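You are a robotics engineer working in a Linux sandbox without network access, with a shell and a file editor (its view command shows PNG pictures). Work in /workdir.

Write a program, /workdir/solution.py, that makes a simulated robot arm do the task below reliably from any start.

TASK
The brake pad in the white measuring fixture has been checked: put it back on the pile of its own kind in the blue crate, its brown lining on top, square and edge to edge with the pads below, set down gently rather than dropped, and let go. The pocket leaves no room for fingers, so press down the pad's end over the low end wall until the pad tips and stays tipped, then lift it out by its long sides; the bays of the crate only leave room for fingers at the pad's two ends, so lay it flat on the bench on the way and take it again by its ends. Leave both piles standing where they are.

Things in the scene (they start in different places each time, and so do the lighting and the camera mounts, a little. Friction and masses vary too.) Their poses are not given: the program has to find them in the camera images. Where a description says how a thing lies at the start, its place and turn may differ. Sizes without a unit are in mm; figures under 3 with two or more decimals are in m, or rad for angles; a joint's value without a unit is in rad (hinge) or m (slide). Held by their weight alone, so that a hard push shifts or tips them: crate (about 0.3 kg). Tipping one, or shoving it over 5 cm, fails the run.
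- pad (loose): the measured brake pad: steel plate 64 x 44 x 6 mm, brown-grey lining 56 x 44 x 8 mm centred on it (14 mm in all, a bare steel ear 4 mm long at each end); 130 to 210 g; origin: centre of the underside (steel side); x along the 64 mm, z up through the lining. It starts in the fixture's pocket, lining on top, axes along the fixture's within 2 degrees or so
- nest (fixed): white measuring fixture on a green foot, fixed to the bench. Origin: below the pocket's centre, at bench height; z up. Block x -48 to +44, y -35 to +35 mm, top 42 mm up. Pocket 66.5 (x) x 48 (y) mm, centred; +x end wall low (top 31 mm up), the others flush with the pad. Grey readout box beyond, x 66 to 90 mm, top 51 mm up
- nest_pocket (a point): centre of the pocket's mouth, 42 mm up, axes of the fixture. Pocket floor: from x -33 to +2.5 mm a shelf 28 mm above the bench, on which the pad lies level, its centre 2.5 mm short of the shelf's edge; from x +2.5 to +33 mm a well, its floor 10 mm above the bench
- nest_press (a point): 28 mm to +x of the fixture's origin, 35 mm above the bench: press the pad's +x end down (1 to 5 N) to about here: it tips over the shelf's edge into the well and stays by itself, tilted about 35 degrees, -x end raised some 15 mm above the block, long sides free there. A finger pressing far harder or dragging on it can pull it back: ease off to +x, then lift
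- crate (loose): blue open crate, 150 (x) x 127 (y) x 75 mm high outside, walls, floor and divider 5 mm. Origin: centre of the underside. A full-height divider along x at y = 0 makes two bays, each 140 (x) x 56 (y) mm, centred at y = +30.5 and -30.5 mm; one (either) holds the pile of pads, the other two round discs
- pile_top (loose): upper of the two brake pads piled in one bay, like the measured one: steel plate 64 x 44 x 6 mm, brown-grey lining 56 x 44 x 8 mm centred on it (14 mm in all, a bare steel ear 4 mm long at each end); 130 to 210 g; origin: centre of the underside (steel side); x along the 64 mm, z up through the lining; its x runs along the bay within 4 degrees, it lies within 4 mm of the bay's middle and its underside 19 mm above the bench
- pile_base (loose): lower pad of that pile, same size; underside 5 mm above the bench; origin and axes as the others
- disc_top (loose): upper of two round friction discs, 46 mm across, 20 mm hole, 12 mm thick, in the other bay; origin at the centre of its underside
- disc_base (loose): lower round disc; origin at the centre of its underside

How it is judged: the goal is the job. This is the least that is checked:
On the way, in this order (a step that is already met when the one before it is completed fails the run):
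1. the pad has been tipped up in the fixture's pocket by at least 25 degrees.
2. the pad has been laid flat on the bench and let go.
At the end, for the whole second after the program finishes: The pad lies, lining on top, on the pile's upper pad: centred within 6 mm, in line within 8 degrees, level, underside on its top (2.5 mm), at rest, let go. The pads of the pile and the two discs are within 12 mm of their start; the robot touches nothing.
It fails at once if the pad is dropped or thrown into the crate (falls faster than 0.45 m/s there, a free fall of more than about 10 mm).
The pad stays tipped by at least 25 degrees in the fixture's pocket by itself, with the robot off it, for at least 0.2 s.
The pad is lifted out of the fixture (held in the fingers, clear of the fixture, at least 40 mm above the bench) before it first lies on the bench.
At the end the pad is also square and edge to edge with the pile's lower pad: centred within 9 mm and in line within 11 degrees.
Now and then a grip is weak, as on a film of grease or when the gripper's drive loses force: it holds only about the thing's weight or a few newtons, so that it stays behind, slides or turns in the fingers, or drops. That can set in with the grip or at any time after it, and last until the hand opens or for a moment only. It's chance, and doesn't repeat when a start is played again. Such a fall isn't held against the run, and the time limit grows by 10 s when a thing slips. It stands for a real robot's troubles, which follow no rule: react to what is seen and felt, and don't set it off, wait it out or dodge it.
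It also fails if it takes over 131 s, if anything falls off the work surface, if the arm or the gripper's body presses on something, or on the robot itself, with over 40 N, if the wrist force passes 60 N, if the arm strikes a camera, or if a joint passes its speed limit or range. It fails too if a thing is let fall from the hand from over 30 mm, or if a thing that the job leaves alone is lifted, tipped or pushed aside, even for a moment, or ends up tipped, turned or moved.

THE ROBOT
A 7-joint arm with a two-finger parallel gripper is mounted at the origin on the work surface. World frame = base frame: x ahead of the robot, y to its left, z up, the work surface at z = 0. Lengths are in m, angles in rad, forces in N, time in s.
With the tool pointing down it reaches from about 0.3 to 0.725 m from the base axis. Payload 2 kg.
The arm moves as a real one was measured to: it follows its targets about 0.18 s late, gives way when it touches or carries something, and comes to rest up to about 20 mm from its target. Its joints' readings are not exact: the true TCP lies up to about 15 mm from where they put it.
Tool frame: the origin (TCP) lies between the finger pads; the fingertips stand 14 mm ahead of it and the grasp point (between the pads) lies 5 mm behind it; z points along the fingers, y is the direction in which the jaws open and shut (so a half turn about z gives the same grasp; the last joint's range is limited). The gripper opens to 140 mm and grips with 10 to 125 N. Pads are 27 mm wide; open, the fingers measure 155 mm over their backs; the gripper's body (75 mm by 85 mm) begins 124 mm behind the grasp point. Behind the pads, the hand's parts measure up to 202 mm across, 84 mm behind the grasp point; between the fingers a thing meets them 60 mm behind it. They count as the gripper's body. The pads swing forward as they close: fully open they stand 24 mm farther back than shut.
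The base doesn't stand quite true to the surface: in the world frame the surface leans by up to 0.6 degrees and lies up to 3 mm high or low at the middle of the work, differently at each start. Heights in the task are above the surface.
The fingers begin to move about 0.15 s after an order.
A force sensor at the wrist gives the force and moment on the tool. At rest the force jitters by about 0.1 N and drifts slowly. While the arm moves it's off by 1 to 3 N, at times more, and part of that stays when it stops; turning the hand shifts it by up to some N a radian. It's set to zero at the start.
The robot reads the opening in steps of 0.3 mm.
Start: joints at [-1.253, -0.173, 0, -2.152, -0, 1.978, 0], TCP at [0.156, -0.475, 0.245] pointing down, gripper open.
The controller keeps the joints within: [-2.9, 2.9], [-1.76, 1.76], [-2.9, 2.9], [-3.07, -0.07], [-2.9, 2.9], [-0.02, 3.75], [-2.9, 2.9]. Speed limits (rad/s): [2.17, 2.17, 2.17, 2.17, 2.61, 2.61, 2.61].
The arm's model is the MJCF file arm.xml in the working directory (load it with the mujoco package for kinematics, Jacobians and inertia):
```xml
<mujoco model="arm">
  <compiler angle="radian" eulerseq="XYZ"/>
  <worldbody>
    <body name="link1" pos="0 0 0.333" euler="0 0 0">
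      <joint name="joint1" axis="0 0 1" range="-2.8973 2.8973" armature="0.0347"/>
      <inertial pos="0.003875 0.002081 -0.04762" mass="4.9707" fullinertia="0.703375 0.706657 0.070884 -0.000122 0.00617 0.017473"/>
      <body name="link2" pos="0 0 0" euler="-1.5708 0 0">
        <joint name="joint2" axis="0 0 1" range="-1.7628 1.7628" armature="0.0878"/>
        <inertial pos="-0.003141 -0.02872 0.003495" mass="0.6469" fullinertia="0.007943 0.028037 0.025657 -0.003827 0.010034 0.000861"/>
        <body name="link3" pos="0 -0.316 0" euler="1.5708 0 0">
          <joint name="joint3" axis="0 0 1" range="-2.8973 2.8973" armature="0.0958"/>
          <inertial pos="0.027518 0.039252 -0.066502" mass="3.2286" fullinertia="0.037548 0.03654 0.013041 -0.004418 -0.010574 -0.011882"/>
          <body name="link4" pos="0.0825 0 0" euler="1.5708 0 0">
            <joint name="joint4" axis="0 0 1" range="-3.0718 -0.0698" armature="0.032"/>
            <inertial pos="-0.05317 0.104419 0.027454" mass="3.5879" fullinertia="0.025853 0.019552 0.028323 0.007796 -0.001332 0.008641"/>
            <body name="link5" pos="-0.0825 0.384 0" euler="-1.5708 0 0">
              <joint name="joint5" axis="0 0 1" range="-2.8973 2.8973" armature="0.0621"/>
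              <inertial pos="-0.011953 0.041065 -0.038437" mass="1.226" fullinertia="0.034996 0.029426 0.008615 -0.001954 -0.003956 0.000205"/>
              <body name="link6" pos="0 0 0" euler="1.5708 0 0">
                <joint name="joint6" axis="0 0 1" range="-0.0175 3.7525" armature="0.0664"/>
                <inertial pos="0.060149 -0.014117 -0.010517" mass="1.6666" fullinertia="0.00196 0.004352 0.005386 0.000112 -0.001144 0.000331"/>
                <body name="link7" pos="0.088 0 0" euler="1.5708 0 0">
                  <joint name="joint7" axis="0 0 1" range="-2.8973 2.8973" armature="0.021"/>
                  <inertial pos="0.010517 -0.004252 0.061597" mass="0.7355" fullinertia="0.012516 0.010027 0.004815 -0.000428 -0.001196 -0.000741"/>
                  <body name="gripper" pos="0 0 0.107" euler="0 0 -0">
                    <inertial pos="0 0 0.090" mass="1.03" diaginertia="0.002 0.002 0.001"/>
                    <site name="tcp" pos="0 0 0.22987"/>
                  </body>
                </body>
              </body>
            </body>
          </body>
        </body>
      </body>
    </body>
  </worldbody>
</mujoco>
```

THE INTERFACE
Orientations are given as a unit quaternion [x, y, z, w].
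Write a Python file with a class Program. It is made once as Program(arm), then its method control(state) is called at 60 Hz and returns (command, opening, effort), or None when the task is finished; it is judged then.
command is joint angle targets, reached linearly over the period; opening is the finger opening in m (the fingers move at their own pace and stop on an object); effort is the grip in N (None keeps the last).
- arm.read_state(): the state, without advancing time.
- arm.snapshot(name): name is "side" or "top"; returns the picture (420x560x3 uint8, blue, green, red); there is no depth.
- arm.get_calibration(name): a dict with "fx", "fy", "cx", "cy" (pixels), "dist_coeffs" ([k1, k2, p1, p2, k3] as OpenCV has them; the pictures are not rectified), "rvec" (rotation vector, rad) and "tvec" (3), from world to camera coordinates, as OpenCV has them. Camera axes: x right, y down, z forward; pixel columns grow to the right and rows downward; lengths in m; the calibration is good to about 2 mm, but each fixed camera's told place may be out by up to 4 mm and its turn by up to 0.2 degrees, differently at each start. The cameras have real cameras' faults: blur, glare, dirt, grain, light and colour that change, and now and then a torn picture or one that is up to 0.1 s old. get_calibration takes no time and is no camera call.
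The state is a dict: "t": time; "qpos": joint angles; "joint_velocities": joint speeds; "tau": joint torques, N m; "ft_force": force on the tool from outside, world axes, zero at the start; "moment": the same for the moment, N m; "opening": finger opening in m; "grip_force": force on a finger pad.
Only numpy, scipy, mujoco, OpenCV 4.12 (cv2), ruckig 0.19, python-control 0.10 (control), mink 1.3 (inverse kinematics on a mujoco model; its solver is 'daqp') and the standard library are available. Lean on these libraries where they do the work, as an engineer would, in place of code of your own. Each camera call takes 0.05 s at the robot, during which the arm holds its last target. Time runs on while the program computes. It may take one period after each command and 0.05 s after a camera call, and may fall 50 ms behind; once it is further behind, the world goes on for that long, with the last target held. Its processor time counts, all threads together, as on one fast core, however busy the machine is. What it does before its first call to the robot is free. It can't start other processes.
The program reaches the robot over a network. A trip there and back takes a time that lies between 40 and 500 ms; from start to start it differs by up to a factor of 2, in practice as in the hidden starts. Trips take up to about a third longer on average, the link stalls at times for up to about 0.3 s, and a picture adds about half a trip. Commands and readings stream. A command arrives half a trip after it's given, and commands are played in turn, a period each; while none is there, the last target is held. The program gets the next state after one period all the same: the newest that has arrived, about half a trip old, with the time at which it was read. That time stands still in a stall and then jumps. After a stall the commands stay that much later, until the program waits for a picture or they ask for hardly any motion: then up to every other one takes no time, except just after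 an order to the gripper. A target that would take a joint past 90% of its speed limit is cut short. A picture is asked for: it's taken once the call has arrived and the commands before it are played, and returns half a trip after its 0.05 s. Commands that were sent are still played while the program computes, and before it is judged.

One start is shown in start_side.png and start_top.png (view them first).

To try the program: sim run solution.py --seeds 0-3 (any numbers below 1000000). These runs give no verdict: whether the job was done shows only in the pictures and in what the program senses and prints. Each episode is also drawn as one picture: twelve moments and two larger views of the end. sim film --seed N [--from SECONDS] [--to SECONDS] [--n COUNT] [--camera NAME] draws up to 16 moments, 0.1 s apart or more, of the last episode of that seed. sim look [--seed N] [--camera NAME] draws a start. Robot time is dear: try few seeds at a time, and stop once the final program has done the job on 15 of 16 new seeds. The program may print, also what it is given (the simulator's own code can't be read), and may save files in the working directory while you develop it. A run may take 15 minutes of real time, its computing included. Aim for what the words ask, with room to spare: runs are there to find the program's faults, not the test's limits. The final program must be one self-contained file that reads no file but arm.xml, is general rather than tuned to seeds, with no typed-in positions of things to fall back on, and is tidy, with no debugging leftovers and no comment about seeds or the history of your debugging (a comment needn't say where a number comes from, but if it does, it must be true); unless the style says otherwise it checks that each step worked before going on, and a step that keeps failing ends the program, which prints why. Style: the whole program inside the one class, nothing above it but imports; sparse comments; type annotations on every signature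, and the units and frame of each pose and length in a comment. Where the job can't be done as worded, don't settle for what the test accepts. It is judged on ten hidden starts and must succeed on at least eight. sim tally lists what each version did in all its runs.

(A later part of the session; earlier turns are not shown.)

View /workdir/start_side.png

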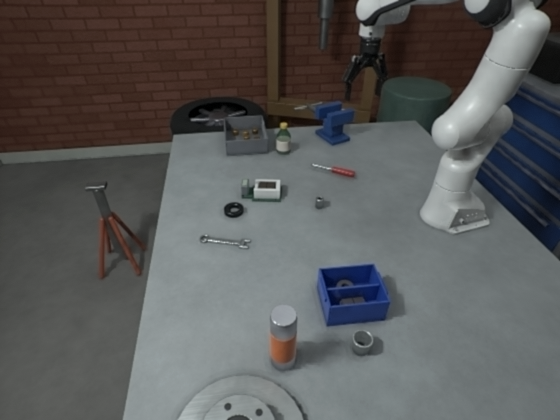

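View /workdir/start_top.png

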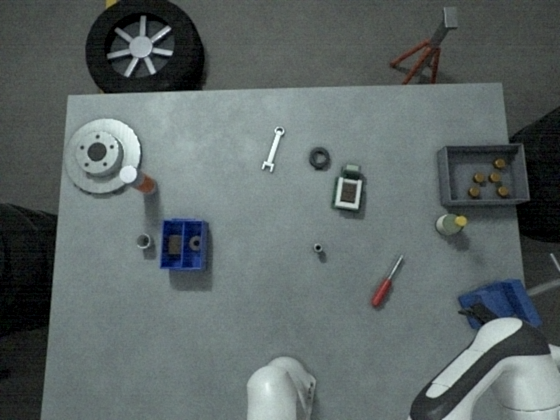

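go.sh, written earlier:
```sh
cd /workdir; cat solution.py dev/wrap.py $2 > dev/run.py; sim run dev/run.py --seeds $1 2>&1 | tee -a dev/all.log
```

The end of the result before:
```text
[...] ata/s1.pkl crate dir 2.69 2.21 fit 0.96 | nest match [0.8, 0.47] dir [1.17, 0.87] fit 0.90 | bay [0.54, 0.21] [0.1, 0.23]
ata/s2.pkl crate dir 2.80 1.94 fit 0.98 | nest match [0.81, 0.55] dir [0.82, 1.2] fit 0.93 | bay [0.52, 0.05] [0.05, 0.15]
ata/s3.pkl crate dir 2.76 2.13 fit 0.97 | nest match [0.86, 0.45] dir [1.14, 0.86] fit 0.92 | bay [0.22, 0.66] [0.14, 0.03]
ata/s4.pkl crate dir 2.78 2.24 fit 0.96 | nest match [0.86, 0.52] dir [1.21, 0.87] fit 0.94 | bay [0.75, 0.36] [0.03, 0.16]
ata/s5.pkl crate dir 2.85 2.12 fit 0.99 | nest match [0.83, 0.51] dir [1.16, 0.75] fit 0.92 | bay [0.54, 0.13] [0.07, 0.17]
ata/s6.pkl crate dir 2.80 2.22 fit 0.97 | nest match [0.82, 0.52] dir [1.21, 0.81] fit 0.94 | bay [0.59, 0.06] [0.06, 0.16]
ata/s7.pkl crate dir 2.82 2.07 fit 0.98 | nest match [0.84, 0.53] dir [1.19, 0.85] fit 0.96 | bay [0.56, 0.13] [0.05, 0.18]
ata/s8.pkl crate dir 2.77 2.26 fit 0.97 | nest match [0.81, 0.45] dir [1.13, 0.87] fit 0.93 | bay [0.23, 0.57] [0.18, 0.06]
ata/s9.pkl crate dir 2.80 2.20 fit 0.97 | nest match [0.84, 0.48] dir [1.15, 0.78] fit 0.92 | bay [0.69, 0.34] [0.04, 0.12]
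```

```bash
cd /workdir && cat -n solution.py | sed -n 1,560p
```

```bash
cd /workdir && cat dev/many2.py; cat dev/many.py; cat dev/go.sh; cat dev/wrap.py; cat dev/inj.py; cat dev/plan.txt; cat dev/ed.py
```

```text
     1	from collections import deque
     2	from collections.abc import Callable, Generator, Sequence
     3	from typing import Any
     4	
     5	import cv2
     6	import mink
     7	import mujoco
     8	import numpy as np
     9	import ruckig
    10	from scipy.spatial.transform import Rotation
    11	
    12	
    13	class Program:
    14	    """Tips the brake pad out of its fixture, regrasps it on the bench and stacks it in the crate.
    15	
    16	    Units are m, rad, N and s, except for the box models (mm). "Scene" is the world frame as the
    17	    top camera sees it, with the bench at z = 0; touches teach the arm how its readings map to it.
    18	    A hand pose is [x, y, z, yaw, pitch] in the scene: the tip of the shut fingers, the heading of
    19	    the tool's x axis, and the lean about the jaw axis (0 = pointing down).
    20	    A place is [x, y, yaw] in the scene. A frame is a 4x4 transform from a thing to the scene.
    21	    """
    22	
    23	    Steps = Generator[None, None, Any]
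    24	
    25	    class Failed(Exception):
    26	        """The job cannot go on."""
    27	
    28	    class Lost(Exception):
    29	        """The pad is not where the hand expects it."""
    30	
    31	    DT = 1 / 60
    32	    MAX_LAG = 60  # periods from a command to the reading that shows it
    33	    TIP = 0.014  # m from the TCP to the shut fingertips, along the tool's z
    34	    FINGER = np.array([0.0135, 0.0075])  # m, half sizes of the shut fingers along the tool's x, y
    35	    GRIP = 60.0  # N
    36	    FINGER_K = 15000.0  # N per m that the opening reads less than the thing held
    37	    PAD_WEIGHT = 1.7  # N
    38	
    39	    # The arm's drive, identified from its joint torques: springs and dampers in the joints and
    40	    # at the flange, and dry friction about a bias (N m; both are refined while running).
    41	    JOINT_K = np.diag([40.0, 30, 50, 25, 35, 25, 10])
    42	    JOINT_D = np.diag([4.0, 6, 5, 5, 3, 2, 1])
    43	    FLANGE_K = np.diag([400.0, 400, 400, 15, 15, 15])
    44	    FLANGE_D = np.diag([37.0, 37, 37, 2, 2, 2])
    45	    BIAS = np.array([-0.3, -1.1, 0.1, 1.1, 0.0, -0.05, 0.0])
    46	    FRICTION = np.array([0.8, 1.15, 0.8, 1.0, 0.6, 0.55, 0.5])
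    47	    JOINT_TOLERANCE = np.array([0.8, 0.8, 2, 0.8, 2, 2, 4]) * 1e-3  # rad
    48	    MAX_STEP = 0.8 * np.array([2.17] * 4 + [2.61] * 3) * DT  # rad per period
    49	
    50	    # Box models in each thing's own frame: x0, x1, y0, y1, z0, z1 (mm), and a paint number.
    51	    PAD = [(-32, 32, -22, 22, 0, 6, 0), (-28, -1, -22, 22, 6, 14, 1), (1, 28, -22, 22, 6, 14, 1),
    52	           (-1, 1, -22, 22, 6, 13.5, 2)]
    53	    LINING_FACE = [(-28, 28, -22, 22, 12.9, 13, 0)]
    54	    STEEL_FACE = [(-32, 32, -22, 22, 12.9, 13, 0)]
    55	    NEST = [(-48, 44, 24, 35, 6, 42, 3), (-48, 44, -35, -24, 6, 42, 3), (-48, -33.25, -24, 24, 6, 42, 3),
    56	            (33.25, 44, -24, 24, 6, 31, 4), (-33.25, 2.5, -24, 24, 6, 28, 5), (2.5, 33.25, -24, 24, 6, 10, 5),
    57	            (66, 90, -26, 26, 6, 50, 6), (70, 86, -20, 20, 50, 51, 8),
    58	            (-51, 47, -47, 47, 0, 6, 7), (47, 92, -32, 32, 0, 6, 7)]
    59	    CRATE = [(-75, 75, 58.5, 63.5, 0, 75, 3), (-75, 75, -63.5, -58.5, 0, 75, 4), (-75, 75, -2.5, 2.5, 0, 75, 5),
    60	             (70, 75, -58.5, 58.5, 0, 75, 6), (-75, -70, -58.5, 58.5, 0, 75, 7),
    61	             (-70, 70, -58.5, 0, 0, 5, 8), (-70, 70, 0, 58.5, 0, 5, 9),
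    62	             (-79, -75, -28, 28, 58, 66, 10), (75, 79, -28, 28, 58, 66, 11)]
    63	    CRATE_SURROUNDINGS = [(-25, 25, 8.5, 52.5, 5, 31, 12), (-25, 25, -52.5, -8.5, 5, 31, 13),
    64	                          (-150, 0, 63.5, 150, -1, 0, 14), (0, 150, 63.5, 150, -1, 0, 15),
    65	                          (-150, 0, -150, -63.5, -1, 0, 16), (0, 150, -150, -63.5, -1, 0, 17),
    66	                          (75, 150, -63.5, 63.5, -1, 0, 18)]
    67	    BLUR = (0.85, 2.5, 2.5)  # pixels: the camera blurs colour far more than brightness
    68	    CELL = 0.003  # m, grid of the bench map
    69	    MAP_X, MAP_Y = np.arange(0.15, 0.85, CELL), np.arange(-0.6, 0.6, CELL)  # m, scene
    70	
    71	    NEST_TOP = 0.042  # m above the bench
    72	    PILE_TOP = 0.033  # m above the bench
    73	    RIM = 0.075  # m above the bench
    74	    TILT = np.radians(36.0)  # of the tipped pad
    75	    TRAVEL = 0.11  # m above the bench, for the fingertips between places
    76	    STAGES = 7  # two when nothing goes wrong
    77	    UP = np.array([0.0, 0.0, 1.0])
    78	
    79	    def __init__(self, arm: Any) -> None:
    80	        cv2.setNumThreads(1)
    81	        self.arm = arm
    82	        self.camera = arm.get_calibration("top")
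    83	        self.camera_axes = cv2.Rodrigues(np.asarray(self.camera["rvec"], dtype=float))[0]
    84	        self.eye = -self.camera_axes.T @ self.camera["tvec"]
    85	        self.lens = np.array([[self.camera["fx"], 0, self.camera["cx"]],
    86	                              [0, self.camera["fy"], self.camera["cy"]], [0, 0, 1]])
    87	        grid = np.stack(np.meshgrid(self.MAP_X, self.MAP_Y, indexing="ij"), axis=-1)
    88	        self.map_pixels = {z: self._project(np.dstack([grid, np.full(grid.shape[:2], z)]))
    89	                           for z in (0.01, self.NEST_TOP)}
    90	        self.grid = grid
    91	        self.in_reach = np.abs(np.linalg.norm(grid, axis=-1) - 0.52) < 0.23
    92	
    93	        self.model = mujoco.MjModel.from_xml_path("arm.xml")
    94	        self.data = mujoco.MjData(self.model)
    95	        self.ik = mink.Configuration(self.model)
    96	        self.hand_task = mink.FrameTask("tcp", "site", position_cost=1.0, orientation_cost=0.3)
    97	        self.elbow_task = mink.PostureTask(self.model, cost=[0, 0, 0.01, 0, 0, 0, 0])
    98	        self.elbow_task.set_target(np.zeros(7))
    99	        self.ik_limits = [mink.ConfigurationLimit(self.model, min_distance_from_limits=0.05)]
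   100	        self.planner = ruckig.Ruckig(5, self.DT)
   101	        self.plan = ruckig.InputParameter(5)
   102	        self.plan.synchronization = ruckig.Synchronization.Phase
   103	        self.plan.max_acceleration = [0.7, 0.7, 0.7, 3.0, 2.0]
   104	        self.plan.max_jerk = [5.0, 5.0, 5.0, 20.0, 15.0]
   105	        self.planned = ruckig.OutputParameter(5)
   106	
   107	        # Reading errors: 7 joint offsets (rad), then per scene axis a shift (m) and its x, y slopes.
   108	        self.errors = np.zeros(16)
   109	        self.errors_cov = np.diag(np.r_[[0.005] * 7, [0.003, 0.004, 0.004] * 2, 0.003, 0.007, 0.007] ** 2)
   110	
   111	        self.friction = np.c_[self.BIAS, self.FRICTION]
   112	        self.friction_cov = np.tile(np.diag([0.1, 0.03]), (7, 1, 1))
   113	        self.drive = np.zeros(7)
   114	        self.lag = self.MAX_LAG // 2
   115	        self.lag_mean = np.zeros((self.MAX_LAG, 7))
   116	        self.lag_misfit = np.zeros(self.MAX_LAG)
   117	        self.torque_offset = np.zeros(7)
   118	        self.touching = False
   119	        self.quiet = 0
   120	        self.load = 0.0
   121	        self.held_width: float | None = None
   122	        self.opening = 0.0
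   123	        self.effort = self.GRIP
   124	        self.wrenches: deque[np.ndarray] = deque(maxlen=6)
   125	
   126	        self.felt_bench = np.zeros(2)  # m, scene: where the bench's height was last felt
   127	        self.aligned = False  # whether the hand has been matched to the camera near the crate
   128	        self.reseated = False
   129	        self.script: Program.Steps | None = None
   130	
   131	    def control(self, state: dict) -> tuple[np.ndarray, float, float] | None:
   132	        if self.script is None:
   133	            self._start(state)
   134	            self.script = self._job()
   135	        elif state["t"] > self.state["t"]:
   136	            self._observe(state)
   137	        try:
   138	            next(self.script)
   139	        except StopIteration:
   140	            return None
   141	        except self.Failed as reason:
   142	            print(f"Stopped at {state['t']:.1f} s: {reason}")
   143	            return None
   144	        return self._command(), self.opening, self.effort
   145	
   146	    # ---- Arm: kinematics and tracking ----
   147	
   148	    @staticmethod
   149	    def _frame(x: float, y: float, yaw: float = 0.0, z: float = 0.0, pitch: float = 0.0) -> np.ndarray:
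   150	        frame = np.eye(4)
   151	        frame[:3, :3] = Rotation.from_euler("ZY", [yaw, pitch]).as_matrix()
   152	        frame[:3, 3] = x, y, z
   153	        return frame
   154	
   155	    @staticmethod
   156	    def _wrap(angle: float, period: float = 2 * np.pi) -> float:
   157	        return (angle + period / 2) % period - period / 2
   158	
   159	    @staticmethod
   160	    def _swing(opening: float) -> float:
   161	        """How far (m) the fingertips stand behind their shut place; they hang on 0.1 m links."""
   162	        return 0.1 * (np.sqrt(1 - 0.06**2) - np.sqrt(1 - (opening / 0.2 - 0.06) ** 2))
   163	
   164	    def _kinematics(self, q: np.ndarray, at_flange: bool = False) -> tuple[np.ndarray, np.ndarray, np.ndarray]:
   165	        """Position, tool axes and Jacobian of the fingertip (or flange) in the base frame."""
   166	        self.data.qpos[:] = q
   167	        mujoco.mj_kinematics(self.model, self.data)
   168	        mujoco.mj_comPos(self.model, self.data)
   169	        axes = self.data.site_xmat[0].reshape(3, 3).copy()
   170	        body = self.data.body("gripper")
   171	        point = body.xpos.copy() if at_flange else self.data.site_xpos[0] + self.TIP * axes[:, 2]
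   172	        jacobian = np.zeros((6, 7))
   173	        mujoco.mj_jac(self.model, self.data, jacobian[:3], jacobian[3:], point, body.id)
   174	        return point, axes, jacobian
   175	
   176	    @staticmethod
   177	    def _shift_basis(point: np.ndarray) -> np.ndarray:
   178	        return np.kron(np.eye(3), [1.0, point[0] - 0.5, point[1]])
   179	
   180	    def _hand(self, q: np.ndarray | None = None) -> np.ndarray:
   181	        """Hand pose for joint readings q (default: the newest)."""
   182	        point, axes, _ = self._kinematics((self.state["qpos"] if q is None else q) + self.errors[:7])
   183	        yaw = np.arctan2(axes[0, 1], -axes[1, 1])
   184	        pitch = -np.arcsin(axes[2, 0])
   185	        return np.r_[point + self._shift_basis(point) @ self.errors[7:], yaw, pitch]
   186	
   187	    def _learn(self, direction: np.ndarray, value: float, sigma: float, q: np.ndarray) -> None:
   188	        """Kalman update of the reading errors: at readings q, direction @ hand pose [:4] was value."""
   189	        point, _, jacobian = self._kinematics(q)
   190	        row = np.r_[direction @ jacobian[[0, 1, 2, 5]], direction[:3] @ self._shift_basis(point)]
   191	        surprise = self._wrap(value - direction @ self._hand(q)[:4])
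   192	        gain = self.errors_cov @ row / (row @ self.errors_cov @ row + sigma**2)
   193	        before = self._hand(self.q_ref)
   194	        self.errors = self.errors + gain * surprise
   195	        self.errors_cov = self.errors_cov - np.outer(gain, row @ self.errors_cov)
   196	        change = self._hand(self.q_ref) - before
   197	        change[3] = self._wrap(change[3])
   198	        self._anchor(self.goal + change)
   199	
   200	    def _solve(self, pose: np.ndarray, iterations: int) -> np.ndarray:
   201	        """Joint readings for a hand pose, close to the last solution."""
   202	        axes = self._frame(0, 0, pose[3], 0, pose[4])[:3, :3] * [1, -1, -1]
   203	        tcp = pose[:3] - self._shift_basis(pose) @ self.errors[7:] - self.TIP * axes[:, 2]
   204	        self.hand_task.set_target(mink.SE3.from_rotation_and_translation(mink.SO3.from_matrix(axes), tcp))
   205	        for _ in range(iterations):
   206	            speed = mink.solve_ik(self.ik, [self.hand_task, self.elbow_task], self.DT, "daqp",
   207	                                  damping=1e-5, limits=self.ik_limits)
   208	            self.ik.integrate_inplace(speed, self.DT)
   209	        return self.ik.q - self.errors[:7]
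   210	
   211	    def _start(self, state: dict) -> None:
   212	        self.state = state
   213	        self.wrenches.append(np.r_[state["ft_force"], state["moment"]])
   214	        self.sent = np.tile(state["qpos"], (self.MAX_LAG, 1))
   215	        self.ik.update(state["qpos"])
   216	        self._anchor(self._hand())
   217	
   218	    def _anchor(self, pose: np.ndarray) -> None:
   219	        """Restart the reference at rest at a hand pose."""
   220	        self.goal = np.array(pose)
   221	        self.plan.current_position = self.plan.target_position = list(pose)
   222	        self.plan.current_velocity = self.plan.current_acceleration = [0.0] * 5
   223	        self.plan.max_velocity = [0.1] * 5
   224	        self.planner.reset()
   225	        self.arrived = True
   226	        self.q_ref, self.v_ref = self._solve(self.goal, 8), np.zeros(7)
   227	        self.wanted = np.tile(self.q_ref, (self.MAX_LAG, 1))
   228	        self.quiet = self.lag + 12
   229	
   230	    def _dynamics(self, q: np.ndarray, v: np.ndarray, a: np.ndarray) -> tuple[np.ndarray, ...]:
   231	        """Joint stiffness, damping, gravity torque, and torque for inertia and the load."""
   232	        tip_jacobian = self._kinematics(q)[2]
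   233	        jacobian = self._kinematics(q, at_flange=True)[2]
   234	        torques = np.zeros((2, 7))
   235	        for out, scale in zip(torques, (0, 1)):
   236	            self.data.qvel[:], self.data.qacc[:] = scale * v, scale * a
   237	            mujoco.mj_comVel(self.model, self.data)
   238	            mujoco.mj_rne(self.model, self.data, 1, out)
   239	        moving = torques[1] - torques[0] + self.model.dof_armature * a + tip_jacobian[2] * self.load
   240	        return (self.JOINT_K + jacobian.T @ self.FLANGE_K @ jacobian,
   241	                self.JOINT_D + jacobian.T @ self.FLANGE_D @ jacobian, torques[0], moving)
   242	
   243	    def _observe(self, state: dict) -> None:
   244	        """Track the link's lag and the joints' friction from the measured torques."""
   245	        q, v = state["qpos"], state["joint_velocities"]
   246	        a = (v - self.state["joint_velocities"]) / max(state["t"] - self.state["t"], self.DT)
   247	        self.state = state
   248	        self.wrenches.append(np.r_[state["ft_force"], state["moment"]])
   249	        stiffness, damping, gravity, moving = self._dynamics(q, v, a)
   250	
   251	        misfit = state["tau"] - gravity + damping @ v - (self.sent - q) @ stiffness - self.lag_mean
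   252	        self.lag_mean += 0.03 * misfit
   253	        self.lag_misfit += 0.06 * ((misfit**2).sum(axis=1) - self.lag_misfit)
   254	        if self.lag_misfit[self.lag] > 1.2 * self.lag_misfit.min():
   255	            self.lag = int(self.lag_misfit.argmin())
   256	        if np.abs(v).max() < 0.15:
   257	            self.torque_offset += np.clip(0.05 * (self.lag_mean[self.lag] - self.torque_offset), -0.005, 0.005)
< truncated lines 258-338 >
... if sideways else np.r_[-direction, 0, 0, 0]
   339	        self._aim(self.goal + np.r_[direction * reach, 0, 0], speed)
   340	        rest, overdue = np.mean(self.wrenches, axis=0) @ gauge, 0
   341	        while overdue < self.lag + 8:
   342	            yield from self._tick()
   343	            overdue += self.arrived
   344	            felt = np.mean(list(self.wrenches)[-3:], axis=0) @ gauge - rest
   345	            if felt > force:
   346	                ahead = (self.goal[:3] - self._hand()[:3]) @ direction
   347	                self._anchor(self.goal - np.r_[direction * ahead, 0, 0])
   348	                return self.state["qpos"]
   349	            rest += 0.01 * felt
   350	        return None
   351	
   352	    def _fingers(self, opening: float) -> Steps:
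   353	        """Open or close the empty fingers (m) and wait for it."""
   354	        self.opening = opening
   355	        for _ in range(120):
   356	            yield from self._tick()
   357	            if abs(self.state["opening"] - opening) < 0.002:
   358	                return
   359	
   360	    def _close(self, width: float, effort: float) -> Steps:
   361	        """Close gently on the pad where it is that wide (m)."""
   362	        self.effort, self.touching = effort, True
   363	        opening = self.opening
   364	        while self.opening > width - 0.006:
   365	            self.opening -= 0.05 * self.DT
   366	            yield
   367	        self.opening = width - 0.025
   368	        yield from self._wait((self.lag + 6) * self.DT)
   369	        still = 0
   370	        for _ in range(90):
   371	            before = self.state
   372	            yield
   373	            if self.state["t"] > before["t"]:
   374	                still = still + 1 if abs(self.state["opening"] - before["opening"]) < 0.0002 else 0
   375	            if still >= 8 and self.state["opening"] < width + 0.01:
   376	                break
   377	        found = self.state["opening"] + self.state["grip_force"] / self.FINGER_K
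   378	        if abs(found - width) > 0.003:
   379	            yield from self._let_go(opening)
   380	            raise self.Lost(f"the fingers closed to {found * 1000:.0f} mm, not {width * 1000:.0f} mm")
   381	
   382	    def _grip(self, width: float) -> Steps:
   383	        """Take hold of the pad for carrying, afresh if the grip reads weak."""
   384	        for _ in range(3):
   385	            yield from self._close(width, self.GRIP)
   386	            if self.state["grip_force"] > 0.5 * self.GRIP:
   387	                self.held_width, self.load = width, self.PAD_WEIGHT
   388	                return
   389	            yield from self._let_go(width + 0.01)
   390	        raise self.Failed("the gripper gives no force")
   391	
   392	    def _let_go(self, opening: float) -> Steps:
   393	        """Open the fingers gently to the opening (m)."""
   394	        self.held_width, self.load = None, 0.0
   395	        self.opening = self.state["opening"]
   396	        while self.opening < opening:
   397	            self.opening = min(self.opening + 0.06 * self.DT, opening)
   398	            yield
   399	        yield from self._fingers(opening)
   400	        self.touching = False
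   401	
   402	    # ---- Vision ----
   403	
   404	    def _project(self, points: np.ndarray) -> np.ndarray:
   405	        """Top camera pixels of scene points."""
   406	        pixels = cv2.projectPoints(points.reshape(-1, 3).copy(), self.camera["rvec"], self.camera["tvec"],
   407	                                   self.lens, self.camera["dist_coeffs"])[0]
   408	        return pixels.reshape(*points.shape[:-1], 2).astype(np.float32)
   409	
   410	    def _picture(self, shots: int = 3) -> np.ndarray:
   411	        """Median of some top pictures as brightness, blueness and redness, with the bench grey at 1."""
   412	        frames = []
   413	        for _ in range(shots):
   414	            frame = self.arm.snapshot("top").astype(np.float32)
   415	            bench = cv2.remap(frame, self.map_pixels[0.01][40:-40:4, 40:-40:4], None, cv2.INTER_LINEAR)
   416	            frames.append(frame / np.median(bench.reshape(-1, 3), axis=0))
   417	        picture = np.median(frames, axis=0)
   418	        luma = picture @ np.float32([0.114, 0.587, 0.299])
   419	        return np.dstack([luma, picture[..., 0] - luma, picture[..., 2] - luma])
   420	
   421	    def _map(self, picture: np.ndarray, z: float) -> np.ndarray:
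   422	        return cv2.remap(picture, self.map_pixels[z], None, cv2.INTER_LINEAR, borderMode=cv2.BORDER_REPLICATE)
   423	
   424	    def _sample(self, picture: np.ndarray, frame: np.ndarray, xs: np.ndarray, half_width: float) -> np.ndarray:
   425	        """The picture's values on a strip of a frame's x-y plane: a row for each of xs (m)."""
   426	        points = np.array([[[x, y, 0, 1] for y in np.linspace(-half_width, half_width, 13)] for x in xs]) @ frame.T
   427	        return cv2.remap(picture, self._project(points[..., :3]), None, cv2.INTER_CUBIC)
   428	
   429	    def _outline(self, frame: np.ndarray, box: Sequence[float]) -> np.ndarray:
   430	        """Pixel outline of a box (mm, in the frame)."""
   431	        corners = np.array([[x, y, z] for x in box[0:2] for y in box[2:4] for z in box[4:6]]) / 1000
   432	        pixels = self._project(corners @ frame[:3, :3].T + frame[:3, 3])
   433	        return cv2.convexHull(np.round(pixels).astype(np.int32))[:, 0]
   434	
   435	    def _window(self, picture: np.ndarray, frame: np.ndarray, box: Sequence[float], margin: int) -> dict:
   436	        """The pixels that show a box (mm, in the frame), with eight sight rays through each."""
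   437	        outline = self._outline(frame, box)
   438	        low = np.maximum(outline.min(axis=0) - margin - 4, 0)
   439	        high = np.minimum(outline.max(axis=0) + margin + 5, picture.shape[1::-1])
   440	        pixels = np.stack(np.meshgrid(np.arange(low[0], high[0]), np.arange(low[1], high[1])), axis=-1)
   441	        spread = (np.c_[np.arange(8), 3 * np.arange(8) % 8] - 3.5) / 8
   442	        rays = cv2.undistortPoints((pixels.reshape(-1, 1, 2) + spread).reshape(-1, 1, 2),
   443	                                   self.lens, self.camera["dist_coeffs"])[:, 0]
   444	        mask = cv2.fillConvexPoly(np.zeros(pixels.shape[:2], np.uint8), outline - low, 1)
   445	        mask = cv2.dilate(mask, cv2.getStructuringElement(cv2.MORPH_ELLIPSE, (2 * margin + 1,) * 2)) > 0
   446	        values = picture[low[1]:high[1], low[0]:high[0]][mask]
   447	        return {"rays": (self.camera_axes.T @ np.r_[rays.T, np.ones((1, len(rays)))]).astype(np.float32),
   448	                "mask": mask, "values": values - values.mean(axis=0)}
   449	
   450	    def _render(self, window: dict, things: list[tuple[np.ndarray, list]]) -> np.ndarray:
   451	        """Share of each pixel taken by each paint's x, y and z faces, for (frame, boxes) things."""
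   452	        count = window["rays"].shape[1]
   453	        depth, face = np.full(count, np.inf, np.float32), np.zeros(count, np.int64)
   454	        for frame, boxes in things:
   455	            eye = frame[:3, :3].T @ (self.eye - frame[:3, 3]) * 1000
   456	            inverse = 1 / (frame[:3, :3].T.astype(np.float32) @ window["rays"] + np.float32(1e-12))
   457	            for box in boxes:
   458	                planes = (np.reshape(box[:6], (3, 2)) - eye[:, None]).astype(np.float32)
   459	                first, second = planes[:, :1] * inverse, planes[:, 1:] * inverse
   460	                entries = np.minimum(first, second)
   461	                entry = entries.max(axis=0)
   462	                hit = np.flatnonzero((entry < np.maximum(first, second).min(axis=0)) & (entry < depth))
   463	                depth[hit], face[hit] = entry[hit], 1 + 3 * box[6] + entries[:, hit].argmax(axis=0)
   464	        faces = 4 + 3 * max(box[6] for _, boxes in things for box in boxes)
   465	        shares = np.bincount(np.arange(count) // 8 * faces + face, minlength=count // 8 * faces)
   466	        return shares.reshape(*window["mask"].shape, faces).astype(np.float32) / 8
   467	
   468	    def _fit(self, window: dict, scene: Callable[[np.ndarray], list], start: Sequence[float],
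   469	             steps: Sequence[float], rounds: int = 10, luma_weight: float = 1.0) -> tuple[np.ndarray, np.ndarray]:
   470	        """Robust Gauss-Newton fit of a scene's parameters, with each face's colour left free.
   471	
   472	        Returns them and the share of each channel's variance that the scene explains.
   473	        """
   474	        guess, mask, values = np.array(start, dtype=float), window["mask"], window["values"]
   475	        trust, explained = np.ones_like(values), np.zeros(3)
   476	        for turn in range(rounds + 1):
   477	            shares = self._render(window, scene(guess))
   478	            seen = shares.any(axis=(0, 1))
   479	            slopes = [(self._render(window, scene(guess + step)) - self._render(window, scene(guess - step)))[..., seen] / 2
   480	                      for step in np.diag(steps) if turn < rounds]
   481	            blurred = {blur: cv2.GaussianBlur(shares[..., seen], (0, 0), blur)[mask] for blur in set(self.BLUR)}
   482	            normal, pull = 0.5 * np.eye(len(guess)), np.zeros(len(guess))
   483	            for k, blur in enumerate(self.BLUR):
   484	                design = blurred[blur].reshape(len(values), -1)
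   485	                for _ in range(2):
   486	                    weighted = design.T * trust[:, k]
   487	                    solver = np.linalg.solve(weighted @ design + 0.02 * np.eye(seen.sum()), weighted)
   488	                    colours = (solver @ values[:, k]).astype(np.float32)
   489	                    residual = values[:, k] - design @ colours
   490	                    noise = 2.2 * np.median(residual**2) + 1e-6
   491	                    trust[:, k] = 1 / (1 + residual**2 / (4 * noise))
   492	                explained[k] = 1 - residual @ residual / (values[:, k] @ values[:, k])
   493	                if slopes:
   494	                    slope = np.array([cv2.GaussianBlur(s @ colours, (0, 0), blur)[mask] for s in slopes]).T
   495	                    slope = slope - design @ (solver @ slope)
   496	                    weighted = slope.T * trust[:, k] * (1 if k else luma_weight) / noise / blur**2
   497	                    normal, pull = normal + weighted @ slope, pull + weighted @ residual
   498	            change = np.linalg.solve(normal, pull)
   499	            guess += np.clip(1.4 * change, -3, 3) * steps
   500	            if np.abs(change).max() < 0.06:
   501	                break
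   502	        return guess, explained
   503	
   504	    def _match(self, features: np.ndarray, template: np.ndarray, promise: np.ndarray, period: float) -> list[tuple[float, np.ndarray]]:
   505	        """(score, place) of a template on a bench map near the peaks of promise, best first."""
   506	        promise, found = promise.copy(), []
   507	        size = np.array(template.shape[1::-1]) + 8
   508	        for _ in range(6):
   509	            peak = np.array(cv2.minMaxLoc(promise)[3])
   510	            cv2.circle(promise, peak.tolist(), 12, float(promise.min()), -1)
   511	            options = []
   512	            for yaw in np.arange(0, period, np.radians(7.5)):
   513	                turn = np.array([[np.cos(yaw), np.sin(yaw)], [-np.sin(yaw), np.cos(yaw)]])
   514	                crop = cv2.warpAffine(features, np.c_[turn, peak - turn @ (size - 1) / 2], size.tolist(),
   515	                                      flags=cv2.INTER_LINEAR | cv2.WARP_INVERSE_MAP, borderMode=cv2.BORDER_REPLICATE)
   516	                _, score, _, at = cv2.minMaxLoc(cv2.matchTemplate(crop, template, cv2.TM_CCOEFF_NORMED))
   517	                centre = self.grid[0, 0] + self.CELL * (peak + turn @ (np.array(at) - 4))[::-1]
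   518	                options.append((score, np.r_[centre, yaw]))
   519	            found.append(max(options, key=lambda option: option[0]))
   520	        return sorted(found, key=lambda option: -option[0])
   521	
   522	    def _template_grid(self, rows: int, columns: int) -> list[np.ndarray]:
   523	        """x and |y| (mm, in the thing's frame) of a template's cells."""
   524	        return np.meshgrid(np.arange(-rows, rows + 1) * self.CELL * 1000,
   525	                           np.abs(np.arange(-columns, columns + 1)) * self.CELL * 1000, indexing="ij")
   526	
   527	    def _find_nest(self, picture: np.ndarray) -> np.ndarray:
   528	        luma = np.sqrt(self._map(picture, self.NEST_TOP)[..., 0])
   529	        x, y = self._template_grid(16, 14)
   530	        lining = (np.abs(x) < 31) & (y < 23)
   531	        block = (np.abs(x) < 46) & (y < 35) & ~lining
   532	        radius = np.hypot(x, y)
   533	        ring, core = (radius > 26) & (radius < 42), radius < 20
   534	        promise = cv2.filter2D(luma, -1, np.float32(ring / ring.sum() - core / core.sum()))
   535	        promise[(np.linalg.norm(self.grid - self.crate[:2], axis=-1) < 0.12) | ~self.in_reach] = -1
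   536	        options = []
   537	        for _, place in self._match(luma, np.float32(0.8 * block - 0.4 * lining), promise, np.pi)[:1]:
   538	            window = self._window(picture, self._frame(*place), (-90, 90, -35, 35, 20, 42), 3)
   539	            for start in (place, place - [0, 0, np.pi]):
   540	                options.append(self._fit(window, self._nest_scene, start, (0.001, 0.001, 0.02), 2))
   541	        place = max(options, key=lambda option: option[1][0] + 0.3 * option[1][2])[0]
   542	        window = self._window(picture, self._frame(*place), (-48, 90, -35, 35, 20, 42), 3)
   543	        place, explained = self._fit(window, self._nest_scene, place, (0.001, 0.001, 0.02))
   544	        if explained[0] < 0.75:
   545	            raise self.Failed("cannot see the fixture with the pad in it")
   546	        return np.r_[place[:2], self._wrap(place[2])]
   547	
   548	    def _nest_scene(self, place: np.ndarray) -> list:
   549	        return [(self._frame(*place), self.NEST), (self._frame(*place, 0.028), self.PAD)]
   550	
   551	    def _crate_scene(self, place: np.ndarray) -> list:
   552	        return [(self._frame(*place), self.CRATE + self.CRATE_SURROUNDINGS)]
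   553	
   554	    def _find_crate(self, picture: np.ndarray) -> np.ndarray:
   555	        view = self._map(picture, self.NEST_TOP)
   556	        blue = np.clip(view[..., 1] / (view[..., 0] + 0.05) / 0.3, 0, 1)
   557	        x, y = self._template_grid(31, 31)
   558	        template = np.float32((np.abs(x) < 79) & (y < 68) & ~((np.abs(x) < 20) & (np.abs(y - 30) < 14)))
   559	        place = self._match(blue, template, cv2.GaussianBlur(blue, (0, 0), 14) * self.in_reach, np.pi)[0][1]
   560	        window = self._window(picture, self._frame(*place), (-78, 78, -75, 75, 0, 75), 4)
```

```text
from off import *
import glob
for f in sorted(glob.glob('dev/many/*.pkl'))+sorted(glob.glob('dev/data/s*.pkl')):
    d=pickle.load(open(f,'rb'));P=Program(Arm(d));pic=P._picture();M=[];Fs=[];m0=P._match;f0=P._fit
    def m(*a):r=m0(*a);M.append(r);return r
    def ft(*a,**k):r=f0(*a,**k);Fs.append(r[1]);return r
    P._match=m;P._fit=ft;P.crate=P._find_crate(pic)
    try:P.nest=P._find_nest(pic)
    except Exception as e:print('FAIL',M[1][:3])
    sm=P._sample;S=[]
    P._sample=lambda *a:(S.append(sm(*a)),S[-1])[1];P._fit=f0;P._find_pile(pic)
    print(f[-10:].rjust(10),'crate dir %.2f %.2f'%(Fs[0].sum(),Fs[1].sum()),'fit %.2f'%Fs[2][1],'| nest match',[round(x[0],2) for x in M[1][:2]],'dir',[round(float(x[0]+.3*x[2]),2) for x in Fs[3:-1]],'fit %.2f'%Fs[-1][0],'| bay',[round(float(np.mean(v[...,1]<.15*v[...,0])),2) for v in S[:2]],[round(float(np.mean(v[...,1])),2) for v in S[:2]])
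from off import *
import glob
ims=[]
for f in sorted(glob.glob('dev/many/*.pkl')):
    d=pickle.load(open(f,'rb'));P=Program(Arm(d));P._picture=(lambda g:lambda n=3:g(3))(P._picture);t=time.time()
    im=np.median(d['img']['top'],0);im=np.clip(im*140/np.median(im[100:300,150:400]),0,255).astype(np.uint8)
    try:P._survey()
    except Exception as e:print(f,'FAIL',repr(e));ims.append(cv2.resize(im[100:340,100:460],(378,252)));continue
    print(f[9:],P.nest,P.crate,((P.pile-[0,P.bay,0])*[1e3,1e3,57]).round(1),P.spot,'room %.3f'%P._room_at(P.spot),'dist %.2f'%np.linalg.norm(P.spot-P.crate[:2]),round(time.time()-t,1))
    im=cv2.resize(im,None,fx=2,fy=2,interpolation=cv2.INTER_CUBIC)
    def box(F,b,c):cv2.polylines(im,[P._outline(F,b)*2],True,c,1)
    box(P._frame(*P.nest),(66,90,-26,26,51,51),(0,0,255));box(P._frame(*P.nest),(-28,28,-22,22,42,42),(0,255,255));box(P._frame(*P.crate)@P._frame(*P.pile),(-32,32,-22,22,33,33),(0,255,255));box(P._frame(*P.spot),(-50,50,-50,50,0,0),(0,255,0))
    ims.append(cv2.resize(im[220:680,230:920],(378*5//4,252*5//4),interpolation=cv2.INTER_AREA))
ims=[cv2.resize(i,(472,315)) for i in ims]
while len(ims)%16:ims.append(ims[0]*0)
for n in range(len(ims)//16):cv2.imwrite(f'dev/m{n}.png',np.vstack([np.hstack(ims[16*n+i:16*n+i+4]) for i in range(0,16,4)]))
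cd /workdir; cat solution.py dev/wrap.py $2 > dev/run.py; sim run dev/run.py --seeds $1 2>&1 | tee -a dev/all.log

_Base = Program
import pickle, traceback
np.set_printoptions(precision=4, suppress=True, linewidth=200)
class _Arm:
    def __init__(s, arm): s.arm = arm; s.pics = []
    def get_calibration(s, n): return s.arm.get_calibration(n)
    def read_state(s): return s.arm.read_state()
    def snapshot(s, n):
        im = s.arm.snapshot(n); s.pics.append((n, s.arm.read_state()['t'], im)); return im
class Program(_Base):
    def __init__(s, arm):
        super().__init__(_Arm(arm)); s.log = []; s.notes = {}; s.phase = ''
        s.key = int(abs(arm.get_calibration('top')['tvec'][0]) * 1e7)
    def _learn(s, d, value, sigma, q):
        print('  learn', d, 'surprise mm', round(1e3 * s._wrap(value - d @ s._hand(q)[:4]), 1)); super()._learn(d, value, sigma, q)
    def _close(s, w, e):
        yield from super()._close(w, e); r = None; print('  close', w, s.state['opening'], round(s.state['grip_force'], 1), ((s._hand() - s.goal)[:3] * 1e3).round(1)); return r
    def _probe(s, d, reach, speed, force=2.0):
        r = yield from super()._probe(d, reach, speed, force)
        if s.phase in ('_seat', '_carry_into_bay', '_retake_in_bay'): print('  probe', r is not None, 'y-bay %.1f x-pile %.1f z %.1f' % tuple(1e3 * np.r_[s._in_crate(s._hand())[1] - s.bay, s._in_crate(s._hand())[0] - s.pile[0], s._hand()[2]]))
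        return r
    def _lower(s, pose):
        r = yield from super()._lower(pose); print('  early', round(r * 1e3, 1)); return r
    def _search(s, near):
        r = yield from super()._search(near); print('  found', r); return r
    def control(s, st):
        try: r = super().control(st)
        except Exception: print(traceback.format_exc()); r = None
        g = s.script; names = []
        while g is not None and getattr(g, 'gi_code', None): names.append(g.gi_code.co_name); g = g.gi_yieldfrom
        names = [n for n in names if n not in ('_job', '_tick', '_wait', '_move', '_rise', '_settle', '_probe', '_close', '_let_go', '_fingers', '_touch', '_learn', '_approach', '_grip', '_straddle', '_release', '_lower')]
        if names and names[-1] != s.phase: s.phase = names[-1]; print('%.1f' % st['t'], s.phase, 'lag', s.lag)
        if r is None:
            keep = {k: getattr(s, k, None) for k in ('nest', 'crate', 'pile', 'spot', 'errors', 'friction', 'notes')}; print(st['t'], {k: keep[k] for k in ('nest', 'crate', 'pile', 'spot')}, 'log', s.key)
            pickle.dump(dict(log=s.log, pics=s.arm.pics, cal={n: s.arm.get_calibration(n) for n in ('top', 'side')}, **keep), open('/workdir/dev/logs/%d.pkl' % s.key, 'wb'))
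        else: s.log.append((st, np.array(s.planned.new_position), s._hand(), s.lag, r[1], s.phase, s.friction.copy()))
        return r

_Log = Program
class Program(_Log):
    # key: (grip number, seconds after the grip, mode)
    PLAN = eval(open('/workdir/dev/plan.txt').read())
    grips = 0; since = None; active = False; done = False; gone = 0; count = 0
    def control(s, st):
        r = super().control(st)
        if r is None or s.key not in s.PLAN: return r
        n, delay, mode = s.PLAN[s.key]
        if s.held_width is None: s.since = None; s.done |= s.active; s.active = False
        elif s.since is None: s.since = 0; s.grips += 1
        else: s.since += 1 / 60
        if s.since is not None and s.grips == n and s.since >= delay and not s.done and not s.active: s.active = True; print('INJECT', mode, st['t'], s.planned.new_position)
        if s.active:
            s.count += 1
            s.gone = s.gone + 1 if st['grip_force'] < 0.05 else 0
            if (mode == 'drop' and s.count > 25) or s.gone > 6: s.active = False; s.done = True
            else: return r[0], s.held_width + (0.002 if mode == 'drop' else -mode), r[2]
        return r
{407951:(1,1.3,0.00012),244916:(2,4.0,'drop'),297009:(1,1.25,'drop'),74418:(2,0.3,0.00005)}
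class Ed:
    def __init__(e,f='/workdir/solution.py'):e.f=f;e.s=open(f).read()
    def rep(e,a,b):
        assert e.s.count(a)==1,(e.s.count(a),a);e.s=e.s.replace(a,b)
    def between(e,a,b,new):
        i=e.s.index(a);j=e.s.index(b,i) if b else len(e.s);e.s=e.s[:i]+new+e.s[j:]
    def save(e):open(e.f,'w').write(e.s)
```

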